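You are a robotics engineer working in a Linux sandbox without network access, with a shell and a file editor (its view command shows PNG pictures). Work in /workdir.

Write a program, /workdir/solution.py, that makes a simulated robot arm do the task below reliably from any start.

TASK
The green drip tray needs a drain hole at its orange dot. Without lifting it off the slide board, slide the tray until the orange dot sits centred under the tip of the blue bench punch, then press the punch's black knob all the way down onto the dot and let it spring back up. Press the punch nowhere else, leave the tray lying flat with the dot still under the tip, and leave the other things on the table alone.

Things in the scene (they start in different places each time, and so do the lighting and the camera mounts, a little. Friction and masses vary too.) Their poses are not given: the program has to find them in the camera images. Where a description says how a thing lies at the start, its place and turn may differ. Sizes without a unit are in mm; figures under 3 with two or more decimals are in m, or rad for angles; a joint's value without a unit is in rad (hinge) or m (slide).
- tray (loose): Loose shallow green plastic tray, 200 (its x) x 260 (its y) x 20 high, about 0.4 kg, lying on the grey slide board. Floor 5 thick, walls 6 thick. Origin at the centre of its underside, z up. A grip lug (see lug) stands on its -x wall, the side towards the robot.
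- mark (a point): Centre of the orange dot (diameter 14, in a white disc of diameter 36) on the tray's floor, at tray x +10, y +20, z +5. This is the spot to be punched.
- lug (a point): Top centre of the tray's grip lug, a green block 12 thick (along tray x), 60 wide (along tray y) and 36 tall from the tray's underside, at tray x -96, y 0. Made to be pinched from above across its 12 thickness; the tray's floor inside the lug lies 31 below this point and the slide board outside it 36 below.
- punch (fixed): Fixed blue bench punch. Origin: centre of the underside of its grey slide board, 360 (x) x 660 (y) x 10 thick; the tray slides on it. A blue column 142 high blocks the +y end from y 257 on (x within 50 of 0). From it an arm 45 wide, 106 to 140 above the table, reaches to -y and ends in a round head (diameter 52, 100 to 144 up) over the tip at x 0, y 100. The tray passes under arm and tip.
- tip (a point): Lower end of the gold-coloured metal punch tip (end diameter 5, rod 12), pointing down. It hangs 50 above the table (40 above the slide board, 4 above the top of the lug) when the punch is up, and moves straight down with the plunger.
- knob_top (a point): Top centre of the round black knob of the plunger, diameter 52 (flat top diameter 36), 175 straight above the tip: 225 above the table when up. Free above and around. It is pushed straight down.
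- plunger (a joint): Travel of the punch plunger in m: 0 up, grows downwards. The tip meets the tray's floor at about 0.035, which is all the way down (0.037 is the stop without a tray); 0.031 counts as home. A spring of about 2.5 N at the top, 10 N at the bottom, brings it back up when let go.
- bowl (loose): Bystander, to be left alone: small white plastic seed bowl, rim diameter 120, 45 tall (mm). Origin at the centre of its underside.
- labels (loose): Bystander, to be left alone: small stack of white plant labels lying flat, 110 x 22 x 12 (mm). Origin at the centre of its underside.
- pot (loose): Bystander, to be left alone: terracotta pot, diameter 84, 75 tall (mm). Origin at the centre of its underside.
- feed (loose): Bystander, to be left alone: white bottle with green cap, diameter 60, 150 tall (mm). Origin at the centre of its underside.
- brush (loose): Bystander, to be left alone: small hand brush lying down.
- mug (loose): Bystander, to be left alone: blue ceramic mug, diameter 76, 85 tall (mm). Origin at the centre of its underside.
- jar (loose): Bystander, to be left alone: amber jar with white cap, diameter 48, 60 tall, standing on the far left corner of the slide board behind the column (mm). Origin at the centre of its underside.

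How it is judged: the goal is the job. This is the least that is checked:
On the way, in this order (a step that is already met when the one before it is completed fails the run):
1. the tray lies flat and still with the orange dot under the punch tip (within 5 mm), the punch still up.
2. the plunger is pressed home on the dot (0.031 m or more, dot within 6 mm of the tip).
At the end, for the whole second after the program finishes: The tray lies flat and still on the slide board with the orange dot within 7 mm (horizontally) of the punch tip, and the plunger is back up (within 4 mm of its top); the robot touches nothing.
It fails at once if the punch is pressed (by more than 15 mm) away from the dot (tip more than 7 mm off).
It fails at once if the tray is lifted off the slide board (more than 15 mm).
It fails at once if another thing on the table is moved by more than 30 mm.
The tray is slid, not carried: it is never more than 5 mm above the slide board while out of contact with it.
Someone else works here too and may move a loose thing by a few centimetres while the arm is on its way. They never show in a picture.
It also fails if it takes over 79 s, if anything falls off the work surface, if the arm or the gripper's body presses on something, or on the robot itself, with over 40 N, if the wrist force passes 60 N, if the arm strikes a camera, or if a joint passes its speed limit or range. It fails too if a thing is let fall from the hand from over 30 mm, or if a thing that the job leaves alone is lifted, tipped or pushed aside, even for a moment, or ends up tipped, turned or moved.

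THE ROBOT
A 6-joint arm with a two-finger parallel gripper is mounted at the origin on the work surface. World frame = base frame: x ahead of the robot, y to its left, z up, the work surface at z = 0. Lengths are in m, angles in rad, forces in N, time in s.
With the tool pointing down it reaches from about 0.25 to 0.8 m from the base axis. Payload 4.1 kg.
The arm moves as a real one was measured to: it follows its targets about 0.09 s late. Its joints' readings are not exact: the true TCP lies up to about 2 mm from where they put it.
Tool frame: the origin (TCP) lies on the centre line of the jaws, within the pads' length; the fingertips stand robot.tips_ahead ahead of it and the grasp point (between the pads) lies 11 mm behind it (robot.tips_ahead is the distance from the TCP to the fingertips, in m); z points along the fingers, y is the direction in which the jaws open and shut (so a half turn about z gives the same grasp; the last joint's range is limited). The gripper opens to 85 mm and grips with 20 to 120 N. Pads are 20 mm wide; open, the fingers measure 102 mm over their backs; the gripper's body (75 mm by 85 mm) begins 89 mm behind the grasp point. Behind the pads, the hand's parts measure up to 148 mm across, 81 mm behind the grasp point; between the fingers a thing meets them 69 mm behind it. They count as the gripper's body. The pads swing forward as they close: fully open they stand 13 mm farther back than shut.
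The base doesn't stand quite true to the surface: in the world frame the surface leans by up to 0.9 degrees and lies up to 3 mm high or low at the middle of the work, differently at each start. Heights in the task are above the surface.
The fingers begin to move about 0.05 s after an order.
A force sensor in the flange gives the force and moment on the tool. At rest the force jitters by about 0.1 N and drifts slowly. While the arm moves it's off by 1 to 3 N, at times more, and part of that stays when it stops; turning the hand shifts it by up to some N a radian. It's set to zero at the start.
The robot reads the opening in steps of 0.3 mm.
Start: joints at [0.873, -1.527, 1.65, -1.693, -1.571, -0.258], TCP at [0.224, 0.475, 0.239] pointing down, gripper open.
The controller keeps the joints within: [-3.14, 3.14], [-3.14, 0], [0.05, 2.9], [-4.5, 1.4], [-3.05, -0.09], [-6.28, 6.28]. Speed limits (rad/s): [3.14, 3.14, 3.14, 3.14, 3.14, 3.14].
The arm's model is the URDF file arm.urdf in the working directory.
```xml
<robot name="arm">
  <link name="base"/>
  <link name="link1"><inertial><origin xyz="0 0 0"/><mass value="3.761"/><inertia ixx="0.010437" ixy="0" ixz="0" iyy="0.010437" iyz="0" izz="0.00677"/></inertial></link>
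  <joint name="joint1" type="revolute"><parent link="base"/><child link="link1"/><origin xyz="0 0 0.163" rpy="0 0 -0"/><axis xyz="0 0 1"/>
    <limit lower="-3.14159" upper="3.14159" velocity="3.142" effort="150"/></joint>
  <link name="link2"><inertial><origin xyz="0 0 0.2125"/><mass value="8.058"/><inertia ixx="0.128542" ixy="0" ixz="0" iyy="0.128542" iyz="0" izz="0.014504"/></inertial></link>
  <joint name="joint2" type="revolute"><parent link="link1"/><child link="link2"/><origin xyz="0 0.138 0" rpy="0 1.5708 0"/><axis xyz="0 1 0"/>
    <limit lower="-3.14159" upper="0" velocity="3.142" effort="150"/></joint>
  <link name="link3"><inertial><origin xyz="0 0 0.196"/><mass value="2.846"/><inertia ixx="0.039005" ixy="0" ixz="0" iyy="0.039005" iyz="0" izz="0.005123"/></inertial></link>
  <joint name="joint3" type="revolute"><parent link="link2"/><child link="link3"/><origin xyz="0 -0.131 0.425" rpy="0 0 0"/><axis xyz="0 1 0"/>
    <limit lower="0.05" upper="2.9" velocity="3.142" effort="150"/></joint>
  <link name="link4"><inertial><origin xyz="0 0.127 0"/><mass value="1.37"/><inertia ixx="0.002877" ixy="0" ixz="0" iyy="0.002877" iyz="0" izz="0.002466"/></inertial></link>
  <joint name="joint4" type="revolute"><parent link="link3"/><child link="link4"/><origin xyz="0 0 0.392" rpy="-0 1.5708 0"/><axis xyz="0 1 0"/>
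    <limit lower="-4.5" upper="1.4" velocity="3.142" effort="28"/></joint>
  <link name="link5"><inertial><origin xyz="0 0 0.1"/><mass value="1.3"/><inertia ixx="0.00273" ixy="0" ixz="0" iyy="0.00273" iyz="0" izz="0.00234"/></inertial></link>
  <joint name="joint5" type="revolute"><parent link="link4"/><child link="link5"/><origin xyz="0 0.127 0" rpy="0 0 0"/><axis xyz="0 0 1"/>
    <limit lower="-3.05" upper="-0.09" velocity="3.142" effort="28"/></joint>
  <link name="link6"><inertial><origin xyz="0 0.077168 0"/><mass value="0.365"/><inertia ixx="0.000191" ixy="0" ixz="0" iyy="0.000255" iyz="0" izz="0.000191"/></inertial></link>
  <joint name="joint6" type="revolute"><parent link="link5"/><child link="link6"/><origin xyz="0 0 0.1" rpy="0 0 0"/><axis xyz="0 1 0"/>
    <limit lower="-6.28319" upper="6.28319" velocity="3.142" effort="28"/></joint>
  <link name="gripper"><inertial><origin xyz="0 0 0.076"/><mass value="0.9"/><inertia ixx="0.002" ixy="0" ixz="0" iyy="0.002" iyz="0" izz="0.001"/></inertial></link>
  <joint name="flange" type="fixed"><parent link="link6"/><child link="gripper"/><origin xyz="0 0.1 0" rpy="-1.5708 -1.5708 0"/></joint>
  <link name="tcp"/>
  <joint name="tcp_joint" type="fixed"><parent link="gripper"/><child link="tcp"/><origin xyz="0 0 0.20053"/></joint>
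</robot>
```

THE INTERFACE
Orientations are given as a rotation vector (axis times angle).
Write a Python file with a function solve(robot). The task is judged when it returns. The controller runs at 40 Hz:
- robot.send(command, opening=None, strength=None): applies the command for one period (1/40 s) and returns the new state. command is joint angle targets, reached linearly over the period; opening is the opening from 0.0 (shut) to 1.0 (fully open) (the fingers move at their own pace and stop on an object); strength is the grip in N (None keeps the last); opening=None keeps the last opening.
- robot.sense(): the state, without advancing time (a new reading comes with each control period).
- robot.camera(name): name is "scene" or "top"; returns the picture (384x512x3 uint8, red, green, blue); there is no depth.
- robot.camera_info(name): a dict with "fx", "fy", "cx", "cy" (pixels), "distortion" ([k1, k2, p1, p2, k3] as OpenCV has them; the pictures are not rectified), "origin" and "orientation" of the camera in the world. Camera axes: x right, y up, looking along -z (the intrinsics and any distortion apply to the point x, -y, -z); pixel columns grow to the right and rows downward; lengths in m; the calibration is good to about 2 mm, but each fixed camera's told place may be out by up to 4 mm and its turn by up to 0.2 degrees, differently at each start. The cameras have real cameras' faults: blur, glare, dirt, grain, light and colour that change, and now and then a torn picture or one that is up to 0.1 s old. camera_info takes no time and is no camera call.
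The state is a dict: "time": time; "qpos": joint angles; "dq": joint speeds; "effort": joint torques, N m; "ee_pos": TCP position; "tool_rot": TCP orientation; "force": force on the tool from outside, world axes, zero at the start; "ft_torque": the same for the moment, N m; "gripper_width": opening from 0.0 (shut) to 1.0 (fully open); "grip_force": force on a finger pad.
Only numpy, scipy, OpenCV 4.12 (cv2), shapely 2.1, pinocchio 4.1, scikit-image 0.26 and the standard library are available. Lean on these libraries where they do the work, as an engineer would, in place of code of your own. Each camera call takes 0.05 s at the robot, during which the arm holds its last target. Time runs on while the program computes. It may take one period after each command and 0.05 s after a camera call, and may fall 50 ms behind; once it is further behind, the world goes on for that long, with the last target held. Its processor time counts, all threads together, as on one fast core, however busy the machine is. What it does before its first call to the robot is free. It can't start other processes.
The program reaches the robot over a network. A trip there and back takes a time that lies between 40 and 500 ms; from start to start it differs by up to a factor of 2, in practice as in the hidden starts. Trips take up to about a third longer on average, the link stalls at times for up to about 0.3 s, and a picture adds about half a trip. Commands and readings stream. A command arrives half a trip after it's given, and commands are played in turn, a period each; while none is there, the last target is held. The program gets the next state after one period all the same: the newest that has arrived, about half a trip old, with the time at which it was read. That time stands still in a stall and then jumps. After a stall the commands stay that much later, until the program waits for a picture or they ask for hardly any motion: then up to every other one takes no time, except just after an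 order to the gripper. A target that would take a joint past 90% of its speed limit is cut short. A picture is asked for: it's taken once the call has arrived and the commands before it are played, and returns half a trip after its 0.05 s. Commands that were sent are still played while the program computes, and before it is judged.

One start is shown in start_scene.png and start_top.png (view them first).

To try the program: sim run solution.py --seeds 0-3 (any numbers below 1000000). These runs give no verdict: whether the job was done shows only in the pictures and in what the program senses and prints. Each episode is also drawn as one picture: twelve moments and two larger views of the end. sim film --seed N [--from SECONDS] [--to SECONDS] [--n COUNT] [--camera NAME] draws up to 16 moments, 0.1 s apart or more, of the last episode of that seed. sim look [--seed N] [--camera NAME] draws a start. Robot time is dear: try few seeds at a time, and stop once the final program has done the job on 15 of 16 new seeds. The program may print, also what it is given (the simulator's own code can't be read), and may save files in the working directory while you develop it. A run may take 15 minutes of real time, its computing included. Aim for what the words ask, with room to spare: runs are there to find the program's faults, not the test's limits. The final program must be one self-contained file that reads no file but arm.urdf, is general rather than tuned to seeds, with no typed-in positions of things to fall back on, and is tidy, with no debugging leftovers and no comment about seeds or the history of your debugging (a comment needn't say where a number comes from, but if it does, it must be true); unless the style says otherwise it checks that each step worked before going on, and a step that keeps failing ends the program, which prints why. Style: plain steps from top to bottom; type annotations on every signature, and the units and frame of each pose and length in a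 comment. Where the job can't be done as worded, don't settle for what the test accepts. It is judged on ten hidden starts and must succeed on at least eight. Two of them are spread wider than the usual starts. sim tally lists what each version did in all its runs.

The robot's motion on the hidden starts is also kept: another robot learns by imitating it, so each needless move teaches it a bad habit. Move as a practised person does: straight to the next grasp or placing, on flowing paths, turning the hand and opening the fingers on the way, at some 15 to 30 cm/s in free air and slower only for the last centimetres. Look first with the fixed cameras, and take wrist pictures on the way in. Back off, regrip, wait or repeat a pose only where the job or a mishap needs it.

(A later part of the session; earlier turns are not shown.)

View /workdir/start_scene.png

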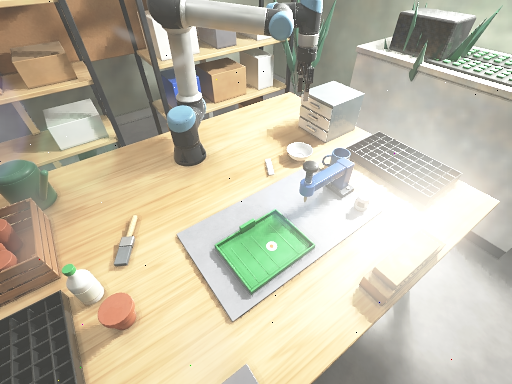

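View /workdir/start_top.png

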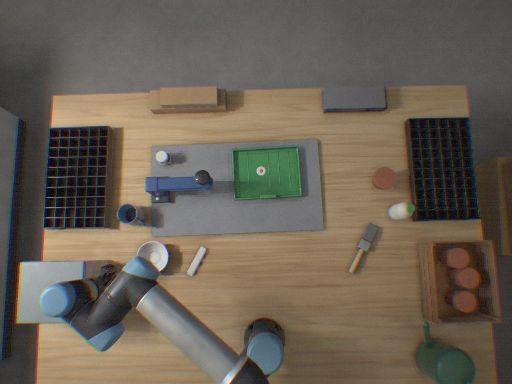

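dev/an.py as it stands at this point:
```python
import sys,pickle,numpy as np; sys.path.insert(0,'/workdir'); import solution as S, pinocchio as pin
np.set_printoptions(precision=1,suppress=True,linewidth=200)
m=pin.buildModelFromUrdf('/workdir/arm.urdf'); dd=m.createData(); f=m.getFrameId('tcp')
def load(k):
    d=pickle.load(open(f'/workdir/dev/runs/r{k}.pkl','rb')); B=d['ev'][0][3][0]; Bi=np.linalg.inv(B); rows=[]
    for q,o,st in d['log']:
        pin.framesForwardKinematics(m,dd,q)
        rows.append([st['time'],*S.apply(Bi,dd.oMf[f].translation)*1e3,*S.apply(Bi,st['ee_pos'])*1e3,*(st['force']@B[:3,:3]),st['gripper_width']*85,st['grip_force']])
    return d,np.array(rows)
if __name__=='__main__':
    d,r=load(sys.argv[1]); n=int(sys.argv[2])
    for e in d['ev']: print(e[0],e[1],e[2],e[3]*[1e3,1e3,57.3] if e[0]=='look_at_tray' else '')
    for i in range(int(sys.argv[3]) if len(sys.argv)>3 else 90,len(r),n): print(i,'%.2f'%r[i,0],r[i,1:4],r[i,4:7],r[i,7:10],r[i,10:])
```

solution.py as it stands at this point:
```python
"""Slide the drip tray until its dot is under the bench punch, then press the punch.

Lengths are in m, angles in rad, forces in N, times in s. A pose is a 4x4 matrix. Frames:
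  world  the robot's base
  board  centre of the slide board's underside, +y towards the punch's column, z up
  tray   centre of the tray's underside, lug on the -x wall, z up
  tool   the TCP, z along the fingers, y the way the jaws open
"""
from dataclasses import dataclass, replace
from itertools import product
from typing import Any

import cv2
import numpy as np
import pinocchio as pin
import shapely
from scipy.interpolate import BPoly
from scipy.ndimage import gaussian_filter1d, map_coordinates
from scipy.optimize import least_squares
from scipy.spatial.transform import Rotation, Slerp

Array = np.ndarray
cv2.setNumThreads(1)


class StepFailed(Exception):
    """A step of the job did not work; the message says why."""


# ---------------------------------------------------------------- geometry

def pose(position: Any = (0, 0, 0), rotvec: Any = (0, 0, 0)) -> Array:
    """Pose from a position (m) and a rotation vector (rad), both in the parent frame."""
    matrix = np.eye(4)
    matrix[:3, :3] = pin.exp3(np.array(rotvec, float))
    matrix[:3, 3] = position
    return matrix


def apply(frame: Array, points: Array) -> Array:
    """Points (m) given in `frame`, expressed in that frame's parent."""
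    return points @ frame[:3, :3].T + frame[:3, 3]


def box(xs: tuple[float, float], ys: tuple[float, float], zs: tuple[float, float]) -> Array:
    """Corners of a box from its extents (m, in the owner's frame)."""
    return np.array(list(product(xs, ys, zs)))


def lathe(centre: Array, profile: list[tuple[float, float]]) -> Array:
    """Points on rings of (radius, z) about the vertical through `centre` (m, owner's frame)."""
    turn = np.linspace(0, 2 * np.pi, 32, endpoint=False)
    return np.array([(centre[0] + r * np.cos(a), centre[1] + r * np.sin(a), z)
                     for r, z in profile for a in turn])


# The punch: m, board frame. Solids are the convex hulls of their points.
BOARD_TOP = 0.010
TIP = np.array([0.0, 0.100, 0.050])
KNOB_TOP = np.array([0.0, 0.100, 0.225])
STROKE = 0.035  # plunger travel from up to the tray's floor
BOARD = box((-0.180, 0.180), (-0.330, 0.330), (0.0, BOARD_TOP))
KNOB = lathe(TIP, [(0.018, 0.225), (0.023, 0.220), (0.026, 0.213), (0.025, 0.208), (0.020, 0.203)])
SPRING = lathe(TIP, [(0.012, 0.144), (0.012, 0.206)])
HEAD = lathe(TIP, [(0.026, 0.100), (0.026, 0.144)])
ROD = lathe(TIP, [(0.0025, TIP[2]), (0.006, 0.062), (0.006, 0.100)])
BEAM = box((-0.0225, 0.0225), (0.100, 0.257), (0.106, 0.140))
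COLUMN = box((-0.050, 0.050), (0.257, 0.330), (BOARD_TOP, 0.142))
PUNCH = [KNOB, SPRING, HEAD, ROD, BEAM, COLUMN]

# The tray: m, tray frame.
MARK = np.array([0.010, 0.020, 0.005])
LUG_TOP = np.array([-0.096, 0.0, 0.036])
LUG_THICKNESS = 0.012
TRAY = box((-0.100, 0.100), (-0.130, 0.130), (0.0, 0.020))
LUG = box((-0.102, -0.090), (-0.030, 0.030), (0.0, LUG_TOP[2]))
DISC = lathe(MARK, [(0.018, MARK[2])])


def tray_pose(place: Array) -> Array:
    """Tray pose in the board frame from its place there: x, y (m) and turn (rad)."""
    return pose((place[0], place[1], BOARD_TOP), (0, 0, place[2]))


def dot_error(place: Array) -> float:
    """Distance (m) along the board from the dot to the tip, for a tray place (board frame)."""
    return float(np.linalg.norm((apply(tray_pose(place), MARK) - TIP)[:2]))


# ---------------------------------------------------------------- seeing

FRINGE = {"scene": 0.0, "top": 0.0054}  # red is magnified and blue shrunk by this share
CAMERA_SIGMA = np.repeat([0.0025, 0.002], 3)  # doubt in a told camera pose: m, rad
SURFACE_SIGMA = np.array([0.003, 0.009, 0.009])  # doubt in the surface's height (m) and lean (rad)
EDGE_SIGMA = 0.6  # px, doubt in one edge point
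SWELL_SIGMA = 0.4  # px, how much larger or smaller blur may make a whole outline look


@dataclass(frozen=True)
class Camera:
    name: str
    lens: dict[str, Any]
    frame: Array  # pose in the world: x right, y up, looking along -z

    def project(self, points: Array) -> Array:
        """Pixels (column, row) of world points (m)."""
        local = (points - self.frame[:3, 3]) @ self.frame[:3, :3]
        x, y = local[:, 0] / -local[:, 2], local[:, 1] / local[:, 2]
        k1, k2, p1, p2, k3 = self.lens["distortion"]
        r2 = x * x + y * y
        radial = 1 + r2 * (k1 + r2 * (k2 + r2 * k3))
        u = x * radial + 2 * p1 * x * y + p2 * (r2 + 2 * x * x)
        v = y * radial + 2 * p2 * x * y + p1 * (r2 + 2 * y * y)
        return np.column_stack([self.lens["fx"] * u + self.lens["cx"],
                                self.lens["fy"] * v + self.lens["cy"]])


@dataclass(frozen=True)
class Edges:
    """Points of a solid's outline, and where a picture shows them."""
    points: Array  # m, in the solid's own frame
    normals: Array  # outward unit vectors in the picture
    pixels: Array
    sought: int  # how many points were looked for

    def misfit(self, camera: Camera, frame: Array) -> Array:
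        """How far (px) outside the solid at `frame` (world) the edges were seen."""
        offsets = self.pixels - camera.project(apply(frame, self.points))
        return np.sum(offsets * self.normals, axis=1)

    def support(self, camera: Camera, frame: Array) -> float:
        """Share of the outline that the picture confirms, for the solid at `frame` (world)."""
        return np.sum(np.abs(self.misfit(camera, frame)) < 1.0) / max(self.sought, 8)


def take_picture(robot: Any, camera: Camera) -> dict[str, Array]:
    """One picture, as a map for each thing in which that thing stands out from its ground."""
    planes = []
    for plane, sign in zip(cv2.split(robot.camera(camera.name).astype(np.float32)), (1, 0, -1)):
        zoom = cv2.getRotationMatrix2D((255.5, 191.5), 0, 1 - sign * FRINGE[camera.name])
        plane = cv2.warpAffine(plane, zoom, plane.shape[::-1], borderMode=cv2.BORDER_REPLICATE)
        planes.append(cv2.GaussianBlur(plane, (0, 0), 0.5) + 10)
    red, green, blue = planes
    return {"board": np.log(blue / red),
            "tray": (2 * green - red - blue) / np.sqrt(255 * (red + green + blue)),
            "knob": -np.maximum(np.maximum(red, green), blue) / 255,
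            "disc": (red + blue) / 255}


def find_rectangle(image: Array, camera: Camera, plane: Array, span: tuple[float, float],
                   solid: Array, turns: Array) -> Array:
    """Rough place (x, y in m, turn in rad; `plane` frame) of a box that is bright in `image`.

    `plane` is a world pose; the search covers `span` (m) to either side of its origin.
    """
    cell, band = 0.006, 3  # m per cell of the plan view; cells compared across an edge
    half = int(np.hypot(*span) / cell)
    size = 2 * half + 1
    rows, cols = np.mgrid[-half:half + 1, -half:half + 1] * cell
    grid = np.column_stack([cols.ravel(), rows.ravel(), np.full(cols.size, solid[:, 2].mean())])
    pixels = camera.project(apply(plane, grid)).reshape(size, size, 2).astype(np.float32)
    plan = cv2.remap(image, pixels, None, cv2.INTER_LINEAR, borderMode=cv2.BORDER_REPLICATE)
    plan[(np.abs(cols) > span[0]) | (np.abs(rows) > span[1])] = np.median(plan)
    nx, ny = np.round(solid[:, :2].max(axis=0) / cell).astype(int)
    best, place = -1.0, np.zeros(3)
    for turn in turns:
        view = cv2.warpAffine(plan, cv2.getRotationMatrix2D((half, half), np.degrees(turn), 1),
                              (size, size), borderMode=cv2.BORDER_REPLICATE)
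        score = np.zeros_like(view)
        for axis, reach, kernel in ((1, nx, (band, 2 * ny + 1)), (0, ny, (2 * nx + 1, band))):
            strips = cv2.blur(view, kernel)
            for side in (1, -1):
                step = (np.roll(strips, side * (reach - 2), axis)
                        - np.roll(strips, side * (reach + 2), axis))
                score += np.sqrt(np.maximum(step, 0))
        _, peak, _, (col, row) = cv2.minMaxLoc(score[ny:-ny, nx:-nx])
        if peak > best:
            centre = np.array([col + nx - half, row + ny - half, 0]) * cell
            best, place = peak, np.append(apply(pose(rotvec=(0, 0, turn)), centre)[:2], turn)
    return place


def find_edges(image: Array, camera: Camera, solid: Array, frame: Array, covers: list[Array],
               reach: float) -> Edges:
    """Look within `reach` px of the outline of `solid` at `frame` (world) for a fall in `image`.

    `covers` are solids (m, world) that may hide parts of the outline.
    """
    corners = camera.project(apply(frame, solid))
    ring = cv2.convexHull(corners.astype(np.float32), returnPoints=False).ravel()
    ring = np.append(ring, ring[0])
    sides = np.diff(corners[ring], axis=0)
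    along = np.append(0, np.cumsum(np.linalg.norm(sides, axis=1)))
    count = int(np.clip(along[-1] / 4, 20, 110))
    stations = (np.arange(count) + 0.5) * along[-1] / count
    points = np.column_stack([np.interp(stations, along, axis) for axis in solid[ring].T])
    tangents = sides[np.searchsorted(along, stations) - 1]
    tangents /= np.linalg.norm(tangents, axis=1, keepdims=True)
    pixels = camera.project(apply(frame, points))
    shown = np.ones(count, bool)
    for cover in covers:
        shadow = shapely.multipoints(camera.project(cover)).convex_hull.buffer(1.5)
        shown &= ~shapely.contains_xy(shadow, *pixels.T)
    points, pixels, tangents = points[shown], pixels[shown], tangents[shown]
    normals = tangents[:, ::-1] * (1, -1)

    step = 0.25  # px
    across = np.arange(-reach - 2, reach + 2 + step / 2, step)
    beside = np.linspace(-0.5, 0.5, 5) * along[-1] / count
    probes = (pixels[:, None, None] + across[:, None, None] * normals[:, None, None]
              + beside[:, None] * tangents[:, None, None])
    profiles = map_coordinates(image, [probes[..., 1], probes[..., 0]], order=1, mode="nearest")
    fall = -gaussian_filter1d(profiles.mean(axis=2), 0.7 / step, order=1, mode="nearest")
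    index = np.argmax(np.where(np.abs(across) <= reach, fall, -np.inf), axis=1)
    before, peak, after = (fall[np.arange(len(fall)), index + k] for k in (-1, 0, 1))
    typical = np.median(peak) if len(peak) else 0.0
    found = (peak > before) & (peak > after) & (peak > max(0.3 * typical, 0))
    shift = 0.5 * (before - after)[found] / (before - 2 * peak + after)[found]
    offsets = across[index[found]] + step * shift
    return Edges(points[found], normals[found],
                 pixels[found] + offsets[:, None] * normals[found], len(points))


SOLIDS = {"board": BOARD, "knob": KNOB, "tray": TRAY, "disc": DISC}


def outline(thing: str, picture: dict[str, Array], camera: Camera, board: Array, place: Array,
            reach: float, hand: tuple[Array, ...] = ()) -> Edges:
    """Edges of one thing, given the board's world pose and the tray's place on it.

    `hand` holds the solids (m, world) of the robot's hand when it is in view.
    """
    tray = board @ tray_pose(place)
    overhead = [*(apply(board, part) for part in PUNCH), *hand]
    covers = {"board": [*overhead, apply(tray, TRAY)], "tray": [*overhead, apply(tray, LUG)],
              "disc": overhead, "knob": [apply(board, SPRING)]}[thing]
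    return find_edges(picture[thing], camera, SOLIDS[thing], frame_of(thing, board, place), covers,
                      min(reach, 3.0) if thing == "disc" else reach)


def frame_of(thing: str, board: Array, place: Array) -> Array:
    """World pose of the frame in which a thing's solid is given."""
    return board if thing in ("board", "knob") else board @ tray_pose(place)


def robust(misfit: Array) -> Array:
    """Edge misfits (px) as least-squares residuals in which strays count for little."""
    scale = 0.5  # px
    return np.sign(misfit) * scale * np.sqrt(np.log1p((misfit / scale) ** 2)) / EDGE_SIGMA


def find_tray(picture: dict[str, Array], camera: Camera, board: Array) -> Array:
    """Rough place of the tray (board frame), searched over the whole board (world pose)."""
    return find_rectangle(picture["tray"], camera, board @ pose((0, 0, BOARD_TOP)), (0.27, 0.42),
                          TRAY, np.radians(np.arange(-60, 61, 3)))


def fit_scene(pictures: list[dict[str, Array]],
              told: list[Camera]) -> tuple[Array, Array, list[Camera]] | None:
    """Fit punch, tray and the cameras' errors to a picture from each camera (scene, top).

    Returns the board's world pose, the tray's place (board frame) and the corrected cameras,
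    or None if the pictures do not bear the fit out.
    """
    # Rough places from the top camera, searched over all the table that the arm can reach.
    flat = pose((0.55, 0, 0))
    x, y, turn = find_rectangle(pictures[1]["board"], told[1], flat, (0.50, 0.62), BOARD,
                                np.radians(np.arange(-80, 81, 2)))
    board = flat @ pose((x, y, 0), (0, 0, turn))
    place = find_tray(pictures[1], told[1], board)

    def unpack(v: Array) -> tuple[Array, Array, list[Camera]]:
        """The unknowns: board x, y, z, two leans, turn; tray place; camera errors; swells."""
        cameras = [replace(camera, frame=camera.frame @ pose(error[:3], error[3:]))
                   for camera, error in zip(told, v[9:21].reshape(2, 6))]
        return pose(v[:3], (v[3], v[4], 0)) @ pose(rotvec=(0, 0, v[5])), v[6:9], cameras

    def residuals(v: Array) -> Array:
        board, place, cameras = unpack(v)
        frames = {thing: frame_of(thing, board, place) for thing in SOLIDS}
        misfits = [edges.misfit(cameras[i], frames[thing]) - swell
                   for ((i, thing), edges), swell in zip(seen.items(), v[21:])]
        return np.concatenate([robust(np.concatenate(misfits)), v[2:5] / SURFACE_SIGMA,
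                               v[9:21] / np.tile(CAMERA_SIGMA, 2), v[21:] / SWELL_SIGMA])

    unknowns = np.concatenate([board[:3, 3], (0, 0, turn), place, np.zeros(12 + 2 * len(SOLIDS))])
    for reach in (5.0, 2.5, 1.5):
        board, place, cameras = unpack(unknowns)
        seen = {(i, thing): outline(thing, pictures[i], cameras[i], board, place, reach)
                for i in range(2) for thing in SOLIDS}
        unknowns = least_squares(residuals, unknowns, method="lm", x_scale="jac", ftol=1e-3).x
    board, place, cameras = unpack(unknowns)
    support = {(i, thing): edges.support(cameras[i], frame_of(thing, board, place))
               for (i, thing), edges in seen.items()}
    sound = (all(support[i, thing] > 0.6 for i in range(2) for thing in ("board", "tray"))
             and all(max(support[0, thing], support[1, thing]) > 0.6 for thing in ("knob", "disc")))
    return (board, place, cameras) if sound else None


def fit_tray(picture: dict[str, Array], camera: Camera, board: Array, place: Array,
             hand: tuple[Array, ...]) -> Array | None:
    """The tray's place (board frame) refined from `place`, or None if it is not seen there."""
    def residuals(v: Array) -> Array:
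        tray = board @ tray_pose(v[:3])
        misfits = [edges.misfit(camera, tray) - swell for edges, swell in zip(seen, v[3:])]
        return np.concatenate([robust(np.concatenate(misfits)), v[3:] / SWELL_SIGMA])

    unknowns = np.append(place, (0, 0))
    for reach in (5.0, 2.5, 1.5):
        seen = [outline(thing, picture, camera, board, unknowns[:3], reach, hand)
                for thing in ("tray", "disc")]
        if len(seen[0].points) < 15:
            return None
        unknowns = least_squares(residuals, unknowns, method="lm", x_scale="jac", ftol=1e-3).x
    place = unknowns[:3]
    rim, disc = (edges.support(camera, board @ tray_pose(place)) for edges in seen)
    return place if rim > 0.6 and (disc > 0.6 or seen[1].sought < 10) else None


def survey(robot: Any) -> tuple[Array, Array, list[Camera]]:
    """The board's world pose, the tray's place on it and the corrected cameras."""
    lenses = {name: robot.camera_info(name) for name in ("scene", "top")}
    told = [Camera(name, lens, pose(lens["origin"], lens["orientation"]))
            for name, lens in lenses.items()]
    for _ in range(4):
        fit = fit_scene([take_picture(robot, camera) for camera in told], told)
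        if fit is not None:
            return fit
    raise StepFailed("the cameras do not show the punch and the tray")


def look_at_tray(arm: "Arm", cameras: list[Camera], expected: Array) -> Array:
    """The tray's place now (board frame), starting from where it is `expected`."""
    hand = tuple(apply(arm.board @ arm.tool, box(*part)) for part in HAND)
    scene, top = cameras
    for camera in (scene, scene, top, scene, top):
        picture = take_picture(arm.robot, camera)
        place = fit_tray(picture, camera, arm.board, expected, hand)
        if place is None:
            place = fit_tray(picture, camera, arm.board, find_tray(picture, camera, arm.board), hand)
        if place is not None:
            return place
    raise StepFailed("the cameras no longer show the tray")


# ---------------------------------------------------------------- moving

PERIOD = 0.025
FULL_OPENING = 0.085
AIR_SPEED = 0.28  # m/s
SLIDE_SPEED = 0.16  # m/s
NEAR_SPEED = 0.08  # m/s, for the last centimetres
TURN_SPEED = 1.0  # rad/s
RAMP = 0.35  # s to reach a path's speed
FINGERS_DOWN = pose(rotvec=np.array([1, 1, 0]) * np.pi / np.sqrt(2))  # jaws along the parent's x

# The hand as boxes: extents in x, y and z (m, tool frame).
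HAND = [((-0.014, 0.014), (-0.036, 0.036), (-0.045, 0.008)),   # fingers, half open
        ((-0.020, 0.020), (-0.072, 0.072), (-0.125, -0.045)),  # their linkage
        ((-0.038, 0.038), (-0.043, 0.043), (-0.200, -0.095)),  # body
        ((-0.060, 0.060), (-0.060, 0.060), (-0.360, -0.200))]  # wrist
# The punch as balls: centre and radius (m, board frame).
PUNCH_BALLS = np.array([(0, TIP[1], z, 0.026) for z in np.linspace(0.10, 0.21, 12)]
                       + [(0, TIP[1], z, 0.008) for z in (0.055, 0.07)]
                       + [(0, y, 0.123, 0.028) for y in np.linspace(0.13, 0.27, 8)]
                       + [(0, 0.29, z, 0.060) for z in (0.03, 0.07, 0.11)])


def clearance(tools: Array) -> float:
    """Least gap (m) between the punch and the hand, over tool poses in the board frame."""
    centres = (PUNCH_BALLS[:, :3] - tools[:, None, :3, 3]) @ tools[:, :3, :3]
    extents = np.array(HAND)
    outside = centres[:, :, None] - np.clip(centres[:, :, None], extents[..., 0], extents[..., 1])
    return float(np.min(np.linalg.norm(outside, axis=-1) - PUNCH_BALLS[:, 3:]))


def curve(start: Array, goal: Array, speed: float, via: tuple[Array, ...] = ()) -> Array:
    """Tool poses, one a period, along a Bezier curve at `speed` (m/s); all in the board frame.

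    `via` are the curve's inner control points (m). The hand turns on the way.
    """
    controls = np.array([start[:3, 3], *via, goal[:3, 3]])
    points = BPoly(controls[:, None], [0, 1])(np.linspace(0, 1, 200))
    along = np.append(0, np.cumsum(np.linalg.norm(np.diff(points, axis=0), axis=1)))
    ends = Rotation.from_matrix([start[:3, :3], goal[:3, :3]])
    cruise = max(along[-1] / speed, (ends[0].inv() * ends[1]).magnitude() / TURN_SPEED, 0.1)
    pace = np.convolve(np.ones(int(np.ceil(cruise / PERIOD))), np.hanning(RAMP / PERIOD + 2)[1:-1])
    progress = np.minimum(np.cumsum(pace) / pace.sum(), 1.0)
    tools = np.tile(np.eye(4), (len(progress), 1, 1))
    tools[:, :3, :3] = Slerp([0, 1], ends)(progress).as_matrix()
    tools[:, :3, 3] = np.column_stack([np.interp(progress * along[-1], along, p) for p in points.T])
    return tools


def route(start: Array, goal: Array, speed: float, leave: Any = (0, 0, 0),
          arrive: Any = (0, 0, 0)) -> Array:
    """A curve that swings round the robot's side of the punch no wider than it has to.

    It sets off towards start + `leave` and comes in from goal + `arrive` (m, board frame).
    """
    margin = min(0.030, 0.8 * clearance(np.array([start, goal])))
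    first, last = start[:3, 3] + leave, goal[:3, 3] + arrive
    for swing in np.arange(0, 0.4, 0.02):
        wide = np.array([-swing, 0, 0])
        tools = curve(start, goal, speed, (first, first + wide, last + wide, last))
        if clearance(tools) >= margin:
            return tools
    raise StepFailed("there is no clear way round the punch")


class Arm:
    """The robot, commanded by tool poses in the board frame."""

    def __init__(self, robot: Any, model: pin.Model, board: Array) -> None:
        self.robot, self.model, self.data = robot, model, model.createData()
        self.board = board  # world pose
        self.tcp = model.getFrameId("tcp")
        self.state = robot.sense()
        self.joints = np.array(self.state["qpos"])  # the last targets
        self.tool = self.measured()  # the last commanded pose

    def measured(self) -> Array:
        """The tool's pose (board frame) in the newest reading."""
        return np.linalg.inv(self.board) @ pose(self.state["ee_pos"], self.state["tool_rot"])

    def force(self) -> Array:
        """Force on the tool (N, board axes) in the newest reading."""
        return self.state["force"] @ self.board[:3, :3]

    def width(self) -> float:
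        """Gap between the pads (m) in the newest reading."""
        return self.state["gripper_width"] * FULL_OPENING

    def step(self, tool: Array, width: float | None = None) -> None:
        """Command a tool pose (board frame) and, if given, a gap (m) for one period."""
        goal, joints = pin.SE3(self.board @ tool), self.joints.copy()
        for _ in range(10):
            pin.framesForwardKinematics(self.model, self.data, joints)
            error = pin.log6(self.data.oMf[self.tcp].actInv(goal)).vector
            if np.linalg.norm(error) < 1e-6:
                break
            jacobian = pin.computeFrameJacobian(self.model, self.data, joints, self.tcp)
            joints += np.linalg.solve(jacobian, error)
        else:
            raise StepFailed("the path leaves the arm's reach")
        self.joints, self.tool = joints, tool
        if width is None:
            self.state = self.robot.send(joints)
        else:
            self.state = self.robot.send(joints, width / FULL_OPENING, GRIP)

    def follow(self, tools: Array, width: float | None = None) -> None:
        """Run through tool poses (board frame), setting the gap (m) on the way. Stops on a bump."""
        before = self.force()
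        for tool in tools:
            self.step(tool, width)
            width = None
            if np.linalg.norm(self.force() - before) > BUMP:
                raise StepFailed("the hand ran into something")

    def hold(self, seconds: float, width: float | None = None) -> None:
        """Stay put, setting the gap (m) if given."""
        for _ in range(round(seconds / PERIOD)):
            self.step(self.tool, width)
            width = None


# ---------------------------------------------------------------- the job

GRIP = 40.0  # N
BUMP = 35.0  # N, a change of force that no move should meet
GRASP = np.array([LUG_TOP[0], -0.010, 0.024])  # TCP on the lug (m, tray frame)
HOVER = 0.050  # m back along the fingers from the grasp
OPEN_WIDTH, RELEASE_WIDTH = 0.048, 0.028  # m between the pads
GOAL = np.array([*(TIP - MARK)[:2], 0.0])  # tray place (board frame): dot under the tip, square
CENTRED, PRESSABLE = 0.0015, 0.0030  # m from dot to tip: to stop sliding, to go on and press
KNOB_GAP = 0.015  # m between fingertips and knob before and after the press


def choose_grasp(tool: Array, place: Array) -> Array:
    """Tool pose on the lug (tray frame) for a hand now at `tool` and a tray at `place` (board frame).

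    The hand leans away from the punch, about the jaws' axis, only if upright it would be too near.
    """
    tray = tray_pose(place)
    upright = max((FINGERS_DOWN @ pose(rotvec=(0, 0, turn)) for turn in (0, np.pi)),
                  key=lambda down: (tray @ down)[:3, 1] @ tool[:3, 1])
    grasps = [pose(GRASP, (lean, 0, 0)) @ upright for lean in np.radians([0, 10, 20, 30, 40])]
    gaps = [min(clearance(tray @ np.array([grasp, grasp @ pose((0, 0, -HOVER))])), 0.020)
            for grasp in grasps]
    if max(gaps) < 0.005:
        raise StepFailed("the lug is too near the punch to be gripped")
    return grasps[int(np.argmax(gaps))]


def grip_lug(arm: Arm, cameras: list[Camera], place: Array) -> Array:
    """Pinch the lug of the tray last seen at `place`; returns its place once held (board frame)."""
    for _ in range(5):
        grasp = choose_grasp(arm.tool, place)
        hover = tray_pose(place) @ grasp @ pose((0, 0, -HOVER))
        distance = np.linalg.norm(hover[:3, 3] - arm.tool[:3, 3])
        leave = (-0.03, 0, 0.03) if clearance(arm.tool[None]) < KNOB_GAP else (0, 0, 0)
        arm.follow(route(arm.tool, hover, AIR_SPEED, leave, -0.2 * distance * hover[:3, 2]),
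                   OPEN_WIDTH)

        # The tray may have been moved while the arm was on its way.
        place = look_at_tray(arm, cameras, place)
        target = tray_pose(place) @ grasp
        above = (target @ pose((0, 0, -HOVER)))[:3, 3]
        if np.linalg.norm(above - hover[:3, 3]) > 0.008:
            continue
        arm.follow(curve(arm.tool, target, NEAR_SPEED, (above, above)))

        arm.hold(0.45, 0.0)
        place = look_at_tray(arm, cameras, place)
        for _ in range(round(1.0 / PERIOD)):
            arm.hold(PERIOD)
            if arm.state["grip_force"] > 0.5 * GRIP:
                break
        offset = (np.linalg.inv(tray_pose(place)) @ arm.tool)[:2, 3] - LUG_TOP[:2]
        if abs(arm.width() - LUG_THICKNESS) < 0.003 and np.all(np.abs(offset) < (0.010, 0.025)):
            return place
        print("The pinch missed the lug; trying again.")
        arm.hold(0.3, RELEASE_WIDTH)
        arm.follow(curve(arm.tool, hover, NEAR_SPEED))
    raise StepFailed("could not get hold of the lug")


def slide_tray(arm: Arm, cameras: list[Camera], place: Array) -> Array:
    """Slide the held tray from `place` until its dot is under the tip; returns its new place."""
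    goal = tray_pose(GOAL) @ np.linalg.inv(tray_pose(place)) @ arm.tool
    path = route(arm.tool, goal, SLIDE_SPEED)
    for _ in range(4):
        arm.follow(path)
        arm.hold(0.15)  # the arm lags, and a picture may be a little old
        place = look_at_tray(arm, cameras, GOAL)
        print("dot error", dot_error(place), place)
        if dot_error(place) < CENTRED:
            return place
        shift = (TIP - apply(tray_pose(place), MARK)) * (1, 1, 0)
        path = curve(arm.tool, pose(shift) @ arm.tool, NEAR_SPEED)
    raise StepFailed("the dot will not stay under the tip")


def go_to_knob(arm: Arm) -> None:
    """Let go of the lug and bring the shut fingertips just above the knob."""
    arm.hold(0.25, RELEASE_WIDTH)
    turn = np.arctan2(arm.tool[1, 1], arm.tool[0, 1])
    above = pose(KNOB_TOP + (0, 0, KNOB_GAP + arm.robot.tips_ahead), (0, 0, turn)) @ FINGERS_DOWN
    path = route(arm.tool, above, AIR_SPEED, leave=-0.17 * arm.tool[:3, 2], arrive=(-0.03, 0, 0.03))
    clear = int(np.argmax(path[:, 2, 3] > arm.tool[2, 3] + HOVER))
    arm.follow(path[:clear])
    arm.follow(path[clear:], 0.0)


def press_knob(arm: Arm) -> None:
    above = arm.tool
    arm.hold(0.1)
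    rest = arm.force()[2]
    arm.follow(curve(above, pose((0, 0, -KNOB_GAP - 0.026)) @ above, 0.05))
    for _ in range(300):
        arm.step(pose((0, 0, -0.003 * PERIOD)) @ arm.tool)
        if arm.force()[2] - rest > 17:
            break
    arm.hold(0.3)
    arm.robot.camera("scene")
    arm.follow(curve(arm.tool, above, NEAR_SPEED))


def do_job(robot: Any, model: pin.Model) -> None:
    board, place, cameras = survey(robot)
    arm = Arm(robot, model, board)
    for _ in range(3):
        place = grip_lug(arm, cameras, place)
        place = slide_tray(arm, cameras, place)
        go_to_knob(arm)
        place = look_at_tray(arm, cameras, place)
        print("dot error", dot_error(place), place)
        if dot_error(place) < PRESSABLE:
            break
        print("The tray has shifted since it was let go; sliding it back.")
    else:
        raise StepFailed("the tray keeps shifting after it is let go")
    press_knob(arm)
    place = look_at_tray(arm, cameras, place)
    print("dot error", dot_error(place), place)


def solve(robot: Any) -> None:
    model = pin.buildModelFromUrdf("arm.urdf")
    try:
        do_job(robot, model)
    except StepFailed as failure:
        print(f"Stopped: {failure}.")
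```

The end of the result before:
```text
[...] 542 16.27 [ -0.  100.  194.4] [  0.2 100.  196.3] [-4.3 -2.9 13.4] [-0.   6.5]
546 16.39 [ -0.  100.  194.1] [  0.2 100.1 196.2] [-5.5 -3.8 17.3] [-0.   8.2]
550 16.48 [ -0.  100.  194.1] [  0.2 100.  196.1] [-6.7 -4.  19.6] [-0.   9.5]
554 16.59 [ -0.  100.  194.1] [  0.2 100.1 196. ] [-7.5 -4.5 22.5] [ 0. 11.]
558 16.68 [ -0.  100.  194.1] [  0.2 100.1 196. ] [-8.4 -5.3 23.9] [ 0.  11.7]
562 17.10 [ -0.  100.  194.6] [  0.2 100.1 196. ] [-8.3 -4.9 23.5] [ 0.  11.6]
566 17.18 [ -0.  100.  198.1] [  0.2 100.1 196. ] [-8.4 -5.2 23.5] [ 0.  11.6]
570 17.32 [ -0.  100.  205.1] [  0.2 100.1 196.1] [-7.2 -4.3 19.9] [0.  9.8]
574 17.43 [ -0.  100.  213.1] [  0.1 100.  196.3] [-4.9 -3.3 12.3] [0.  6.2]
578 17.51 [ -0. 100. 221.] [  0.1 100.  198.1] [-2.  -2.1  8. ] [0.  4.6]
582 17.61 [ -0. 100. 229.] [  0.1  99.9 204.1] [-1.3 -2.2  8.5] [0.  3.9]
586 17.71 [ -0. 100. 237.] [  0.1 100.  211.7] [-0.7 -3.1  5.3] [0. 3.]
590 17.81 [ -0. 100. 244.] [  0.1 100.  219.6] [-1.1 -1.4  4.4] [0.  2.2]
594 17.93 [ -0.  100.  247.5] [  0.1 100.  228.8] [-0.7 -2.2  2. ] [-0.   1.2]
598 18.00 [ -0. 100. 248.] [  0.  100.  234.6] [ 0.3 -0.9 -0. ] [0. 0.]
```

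```bash
cd /workdir; cat > dev/pv.py <<'E'
from an import *
import cv2
def crop(d,j,Z=14,h=20):
    B,_,fr=d['ev'][0][3]; n,_,_,im=d['pics'][j]; c=S.Camera('scene',d['info']['scene'],fr[0])
    u,v=np.round(c.project(S.apply(B,np.array([[0,.1,.025]])))[0]).astype(int)
    return cv2.resize(im[v-h:v+h,u-h:u+h,::-1],None,fx=Z,fy=Z,interpolation=cv2.INTER_CUBIC)
if __name__=='__main__':
    cv2.imwrite('/workdir/dev/m.png',np.vstack([np.hstack([crop(load(k)[0],j) for j in(-3,-2,-1)]) for k in sys.argv[1:]]))
E
cd dev; python3 pv.py 87766 67910
```

View /workdir/dev/m.png

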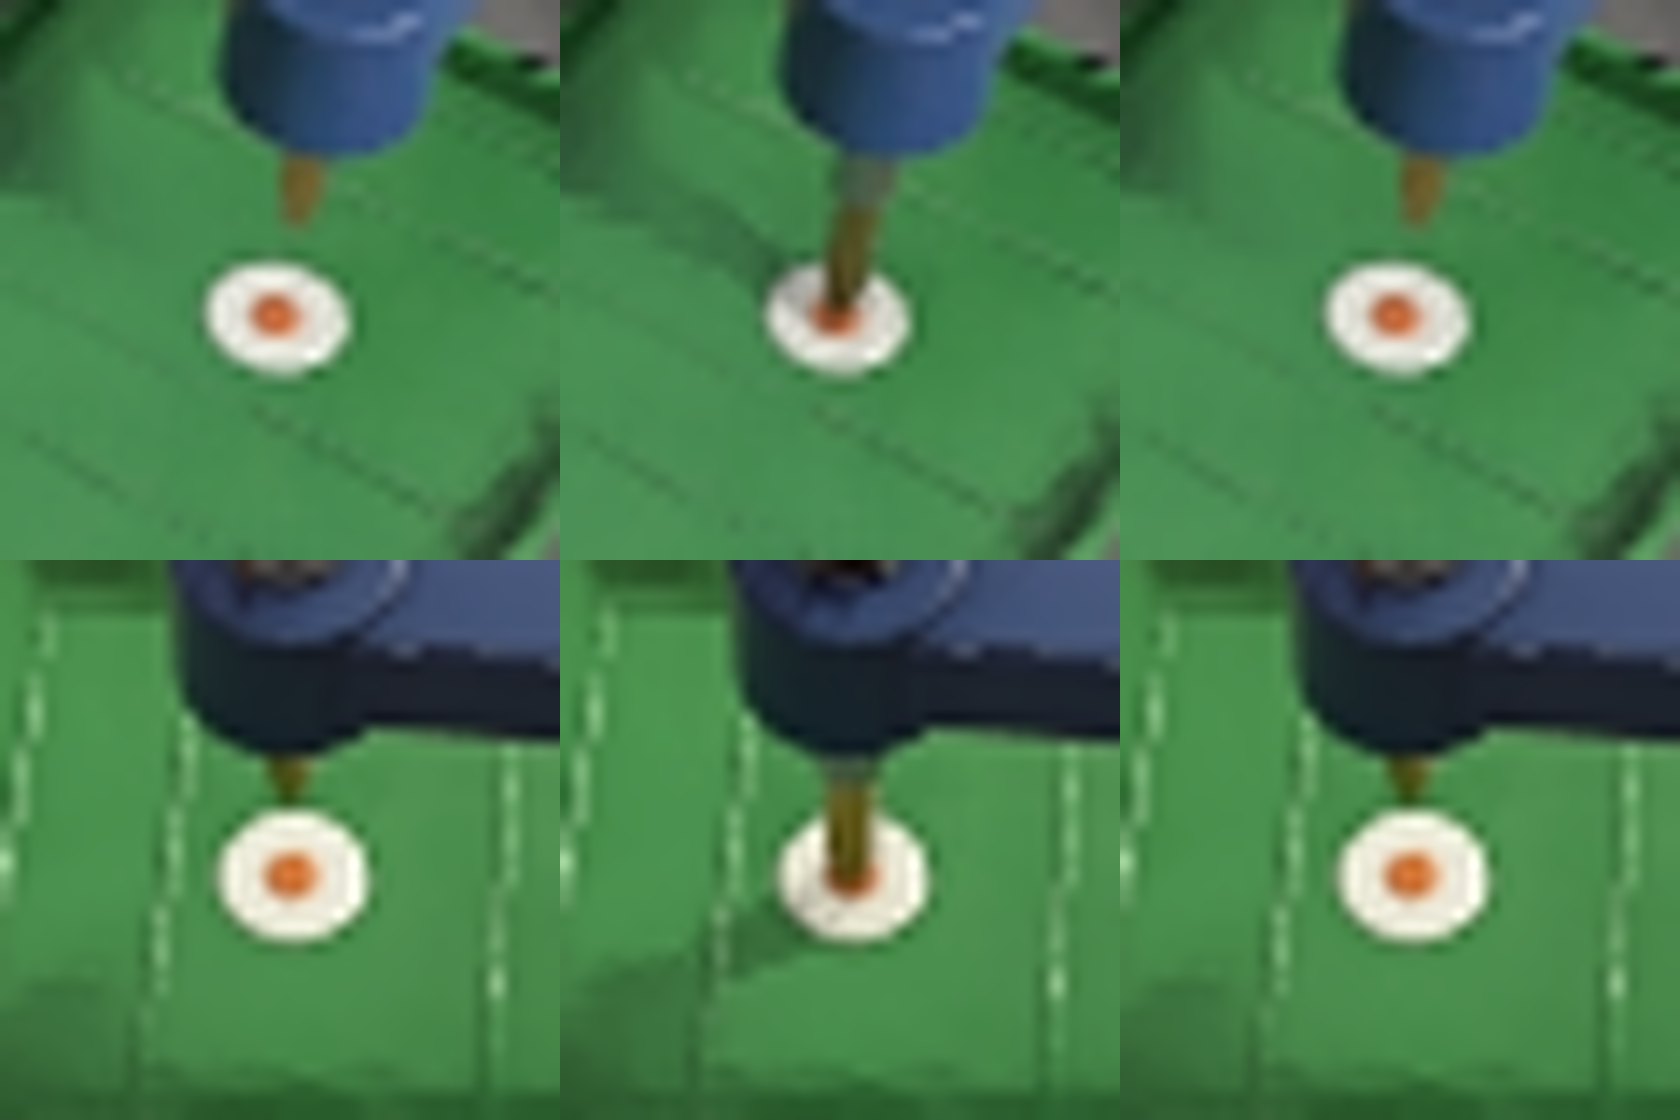

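```bash
cd /workdir; python3 - <<'E'
s=open('solution.py').read()
s=s[:s.index('# ---------------------------------------------------------------- the job')]
# the look helper needs the arm, so it goes with the job's steps
a=s.index('def look_at_tray'); b=s.index('# ---------------------------------------------------------------- moving')
s=s[:a]+s[b:]
s=s.replace('RAMP = 0.35  # s to reach a path\'s speed\n','''RAMP = 0.35  # s to reach a path's speed
GRIP = 40.0  # N
BUMP = 30.0  # N, a change of force that no move should meet
''').replace("PERIOD = 0.025\nFULL_OPENING = 0.085\n","PERIOD = 0.025  # s\nFULL_OPENING = 0.085  # m\n")
s+='''# ---------------------------------------------------------------- the job

GRASP = np.array([LUG_TOP[0], -0.010, 0.024])  # TCP on the lug (m, tray frame)
HOVER = 0.042  # m above the grasp, where the fingertips clear the lug
OPEN_WIDTH, RELEASE_WIDTH = 0.048, 0.028  # m between the pads
GOAL = np.array([*(TIP - MARK)[:2], 0.0])  # tray place (board frame): dot under the tip, square
CENTRED, PRESSABLE = 0.002, 0.003  # m from dot to tip: to stop sliding, to go on and press
KNOB_GAP = 0.015  # m between fingertips and knob before the press
PRESS_SPEED = 0.06  # m/s
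PRESS_LEAD = 0.0025  # m that the target may run ahead of the reading; the arm gives about 12 N/mm
HOME_FORCE = 17.0  # N, well above the spring's own force


def look_at_tray(arm: Arm, cameras: list[Camera], expected: Array) -> Array:
    """The tray's place now, sought first at the `expected` place (both in the board frame)."""
    hand = tuple(apply(arm.board @ arm.tool, box(*part)) for part in HAND)
    scene, top = cameras
    for camera in (scene, scene, top, scene, top):
        picture = take_picture(arm.robot, camera)
        place = fit_tray(picture, camera, arm.board, expected, hand)
        if place is None:
            rough = find_tray(picture, camera, arm.board)
            place = fit_tray(picture, camera, arm.board, rough, hand)
        if place is not None:
            return place
    raise StepFailed("the cameras no longer show the tray")


def backed_off(grasp: Array) -> Array:
    """The tool pose HOVER higher than `grasp`, back along the fingers (tray or board frame)."""
    return grasp @ pose((0, 0, HOVER / grasp[2, 2]))


def choose_grasp(tool: Array, place: Array) -> Array:
    """Tool pose on the lug (tray frame), given the tool's pose and the tray's place (board frame).

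    The hand leans away from the punch, about the jaws' axis, only if upright it would be too near.
    """
    tray = tray_pose(place)
    upright = max((FINGERS_DOWN @ pose(rotvec=(0, 0, turn)) for turn in (0, np.pi)),
                  key=lambda down: (tray @ down)[:3, 1] @ tool[:3, 1])
    grasps = [pose(GRASP, (lean, 0, 0)) @ upright for lean in np.radians([0, 10, 20, 30, 40])]
    gaps = [min(clearance(tray @ np.array([grasp, backed_off(grasp)])), 0.020) for grasp in grasps]
    if max(gaps) < 0.005:
        raise StepFailed("the lug is too near the punch to be gripped")
    return grasps[int(np.argmax(gaps))]


def holds_lug(arm: Arm, place: Array) -> bool:
    """Whether the closing fingers have met the lug of the tray seen at `place` (board frame)."""
    for _ in range(round(1.0 / PERIOD)):
        arm.hold(PERIOD)
        if arm.state["grip_force"] > 0.8 * GRIP:
            offset = (np.linalg.inv(tray_pose(place)) @ arm.tool)[:2, 3] - LUG_TOP[:2]
            thick_enough = 0.5 < arm.width() / LUG_THICKNESS < 1.3  # the pads give a little
            return thick_enough and bool(np.all(np.abs(offset) < (0.010, 0.025)))
    return False


def grip_lug(arm: Arm, cameras: list[Camera], place: Array) -> Array:
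    """Pinch the lug of the tray last seen at `place`; returns its place once held (board frame)."""
    for _ in range(5):
        grasp = choose_grasp(arm.tool, place)
        hover = backed_off(tray_pose(place) @ grasp)
        leave = (-0.03, 0, 0.03) if clearance(arm.tool[None]) < KNOB_GAP else (0, 0, 0)
        arrive = -0.2 * np.linalg.norm(hover[:3, 3] - arm.tool[:3, 3]) * hover[:3, 2]
        arm.follow(route(arm.tool, hover, AIR_SPEED, leave, arrive), OPEN_WIDTH)

        # The tray may have been moved while the arm was on its way.
        place = look_at_tray(arm, cameras, place)
        target = tray_pose(place) @ grasp
        above = backed_off(target)[:3, 3]
        if np.linalg.norm(above - hover[:3, 3]) > 0.008:
            print("The tray has been moved; following it.")
            continue

        path = curve(arm.tool, target, NEAR_SPEED, (above, above))
        arm.follow(path[:-5])
        arm.follow(path[-5:], 0.0)
        arm.hold(0.35)
        place = look_at_tray(arm, cameras, place)  # the pinch shifts the tray a little
        if holds_lug(arm, place):
            return place
        print("The pinch missed the lug; trying again.")
        arm.hold(0.3, RELEASE_WIDTH)
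        arm.follow(curve(arm.tool, backed_off(target), NEAR_SPEED))
    raise StepFailed("could not get hold of the lug")


def slide_tray(arm: Arm, cameras: list[Camera], place: Array) -> Array:
    """Slide the held tray from `place` to the punch; returns its new place (board frame)."""
    goal = tray_pose(GOAL) @ np.linalg.inv(tray_pose(place)) @ arm.tool
    path = route(arm.tool, goal, SLIDE_SPEED)
    for _ in range(4):
        arm.follow(path)
        arm.hold(0.15)  # the arm lags, and a picture may be a little old
        place = look_at_tray(arm, cameras, GOAL)
        if dot_error(place) < CENTRED:
            return place
        if not holds_lug(arm, place):
            raise StepFailed("the lug slipped out of the fingers")
        shift = (TIP - apply(tray_pose(place), MARK)) * (1, 1, 0)
        path = curve(arm.tool, pose(shift) @ arm.tool, NEAR_SPEED)
    raise StepFailed("the dot will not stay under the tip")


def go_to_knob(arm: Arm) -> None:
    """Let go of the lug and bring the shut fingertips just above the knob."""
    arm.hold(0.2, RELEASE_WIDTH)
    turn = np.arctan2(arm.tool[1, 1], arm.tool[0, 1])
    above = pose(KNOB_TOP + (0, 0, KNOB_GAP + arm.robot.tips_ahead), (0, 0, turn)) @ FINGERS_DOWN
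    path = route(arm.tool, above, AIR_SPEED, -0.17 * arm.tool[:3, 2], (-0.03, 0, 0.03))
    clear = int(np.argmax(path[:, 2, 3] > arm.tool[2, 3] + HOVER))
    arm.follow(path[:clear])
    arm.follow(path[clear:], 0.0)


def press_knob(arm: Arm) -> None:
    """Push the knob down until the tip bears on the tray, then rise clear of it.

    Readings come late, so the target goes briskly only as far as the stroke is known to be free.
    Beyond that it stays within PRESS_LEAD of the reading, which bounds the force.
    Heights are the TCP's, in m in the board frame.
    """
    arm.hold(PERIOD)
    above, rest = arm.tool, arm.force()[2]
    seen_top = KNOB_TOP[2] + arm.robot.tips_ahead
    untouched, touched = above[2, 3], False  # the lowest reading before the knob is felt
    speed = 0.0
    for _ in range(round(10.0 / PERIOD)):
        height, push = arm.measured()[2, 3], arm.force()[2] - rest
        if push > HOME_FORCE or height < seen_top - STROKE - 0.012:
            break
        touched = touched or push > 2.5 or arm.state["grip_force"] > 0.6
        if not touched:
            untouched = height
        knob_top = max(untouched - 0.002, seen_top - 0.006) if touched else seen_top + 0.006
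        lowest = min(knob_top - STROKE, height - PRESS_LEAD)
        speed = np.clip((arm.tool[2, 3] - lowest) / 0.1, 0, min(speed + 0.3 * PERIOD, PRESS_SPEED))
        arm.step(pose((0, 0, -speed * PERIOD)) @ arm.tool)
    arm.follow(curve(arm.tool, pose((0, 0, KNOB_GAP)) @ above, 1.5 * NEAR_SPEED))
    travel = untouched - height
    if push <= HOME_FORCE or travel < STROKE - 0.003:
        raise StepFailed(f"the plunger did not go home ({travel * 1000:.0f} mm, {push:.0f} N)")
    print(f"Pressed home: {travel * 1000:.1f} mm from the last free reading, {push:.0f} N.")


def check_result(arm: Arm, cameras: list[Camera], place: Array) -> None:
    """See that the knob is back up and the tray still at `place` (board frame)."""
    place = look_at_tray(arm, cameras, place)
    if dot_error(place) > 0.005:
        raise StepFailed("the tray moved during the press")
    scene = cameras[0]
    for _ in range(3):
        knob = outline("knob", take_picture(arm.robot, scene), scene, arm.board, place, 2.5)
        if knob.support(scene, arm.board) > 0.5:
            print(f"Done: the knob is up and the dot {dot_error(place) * 1000:.1f} mm from the tip.")
            return
    raise StepFailed("the knob is not seen back up")


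def solve(robot: Any) -> None:
    model = pin.buildModelFromUrdf("arm.urdf")
    try:
        board, place, cameras = survey(robot)
        arm = Arm(robot, model, board)
        for _ in range(3):
            place = grip_lug(arm, cameras, place)
            place = slide_tray(arm, cameras, place)
            go_to_knob(arm)
            place = look_at_tray(arm, cameras, place)
            if dot_error(place) < PRESSABLE:
                break
            print("The tray has shifted since it was let go; sliding it back.")
        else:
            raise StepFailed("the tray keeps shifting after it is let go")
        press_knob(arm)
        check_result(arm, cameras, place)
    except StepFailed as failure:
        print(f"Stopped: {failure}.")
'''
open('solution.py','w').write(s)
E
OMP_NUM_THREADS=1 python3 dev/dry.py; cat solution.py dev/wrap.txt > dev/trial.py; for s in 104 110 128 126; do sim run dev/trial.py --seeds $s; done
```

```text
12 the lug is too near the punch to be gripped 330 [0.55 0.07] 0.34 [ 0.06  -0.16   0.275] [-0.032 -0.286 -0.004]
108 the lug is too near the punch to be gripped 301 [ 0.56 -0.05] 0.37 [ 0.048 -0.106 -0.414] [-0.04  -0.168 -0.004]
217 the lug is too near the punch to be gripped 1 [ 0.55 -0.12] -0.49 [ 0.068  0.06  -0.596] [-0.012  0.014 -0.004]
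lean qd rmin q3min q3max approach slide lift clear zmax
[[ 0.     0.803  0.217  0.815  1.768  1.109  1.     0.301  0.009  0.262]
 [ 0.     1.086  0.398  1.428  2.183  1.125  1.     0.303  0.009  0.264]
 [ 0.     1.366  0.457  1.65   2.428  1.16   1.     0.303  0.009  0.264]
 [40.     2.133  0.51   1.65   2.691  1.328  1.167  0.337  0.032  0.264]]
seed 104: ran (14.22 s, 0.27 s of it while the program computed)
  peaks (forces smoothed over 0.04 s; joint_speed as a share of its limit): {'wrist_N': 24.27, 'joint_speed': 0.36}
  printed:
    Pressed home: 35.3 mm from the last free reading, 17 N.
    Done: the knob is up and the dot 1.0 mm from the tip.
    saved 39303
seed 104 drawn, picture: /workdir/pics/film_9_104.png
1 run
seed 110: ran (14.32 s, 0.29 s of it while the program computed)
  peaks (forces smoothed over 0.04 s; joint_speed as a share of its limit): {'wrist_N': 25.14, 'joint_speed': 0.31}
  printed:
    Pressed home: 36.2 mm from the last free reading, 17 N.
    Done: the knob is up and the dot 1.5 mm from the tip.
    saved 62676
seed 110 drawn, picture: /workdir/pics/film_10_110.png
1 run
seed 128: ran (20.22 s, 0.5 s of it while the program computed)
  peaks (forces smoothed over 0.04 s; joint_speed as a share of its limit): {'wrist_N': 30.18, 'joint_speed': 0.37}
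  printed:
    Pressed home: 46.5 mm from the last free reading, 19 N.
    Done: the knob is up and the dot 1.9 mm from the tip.
    saved 82083
seed 128 drawn, picture: /workdir/pics/film_11_128.png
1 run
seed 126: ran (12.85 s, 0.68 s of it while the program computed)
  peaks (forces smoothed over 0.04 s; joint_speed as a share of its limit): {'wrist_N': 5.39, 'joint_speed': 0.32}
  printed:
    Stopped: the cameras no longer show the tray.
    saved 69228
seed 126 drawn, picture: /workdir/pics/film_12_126.png
1 run
```

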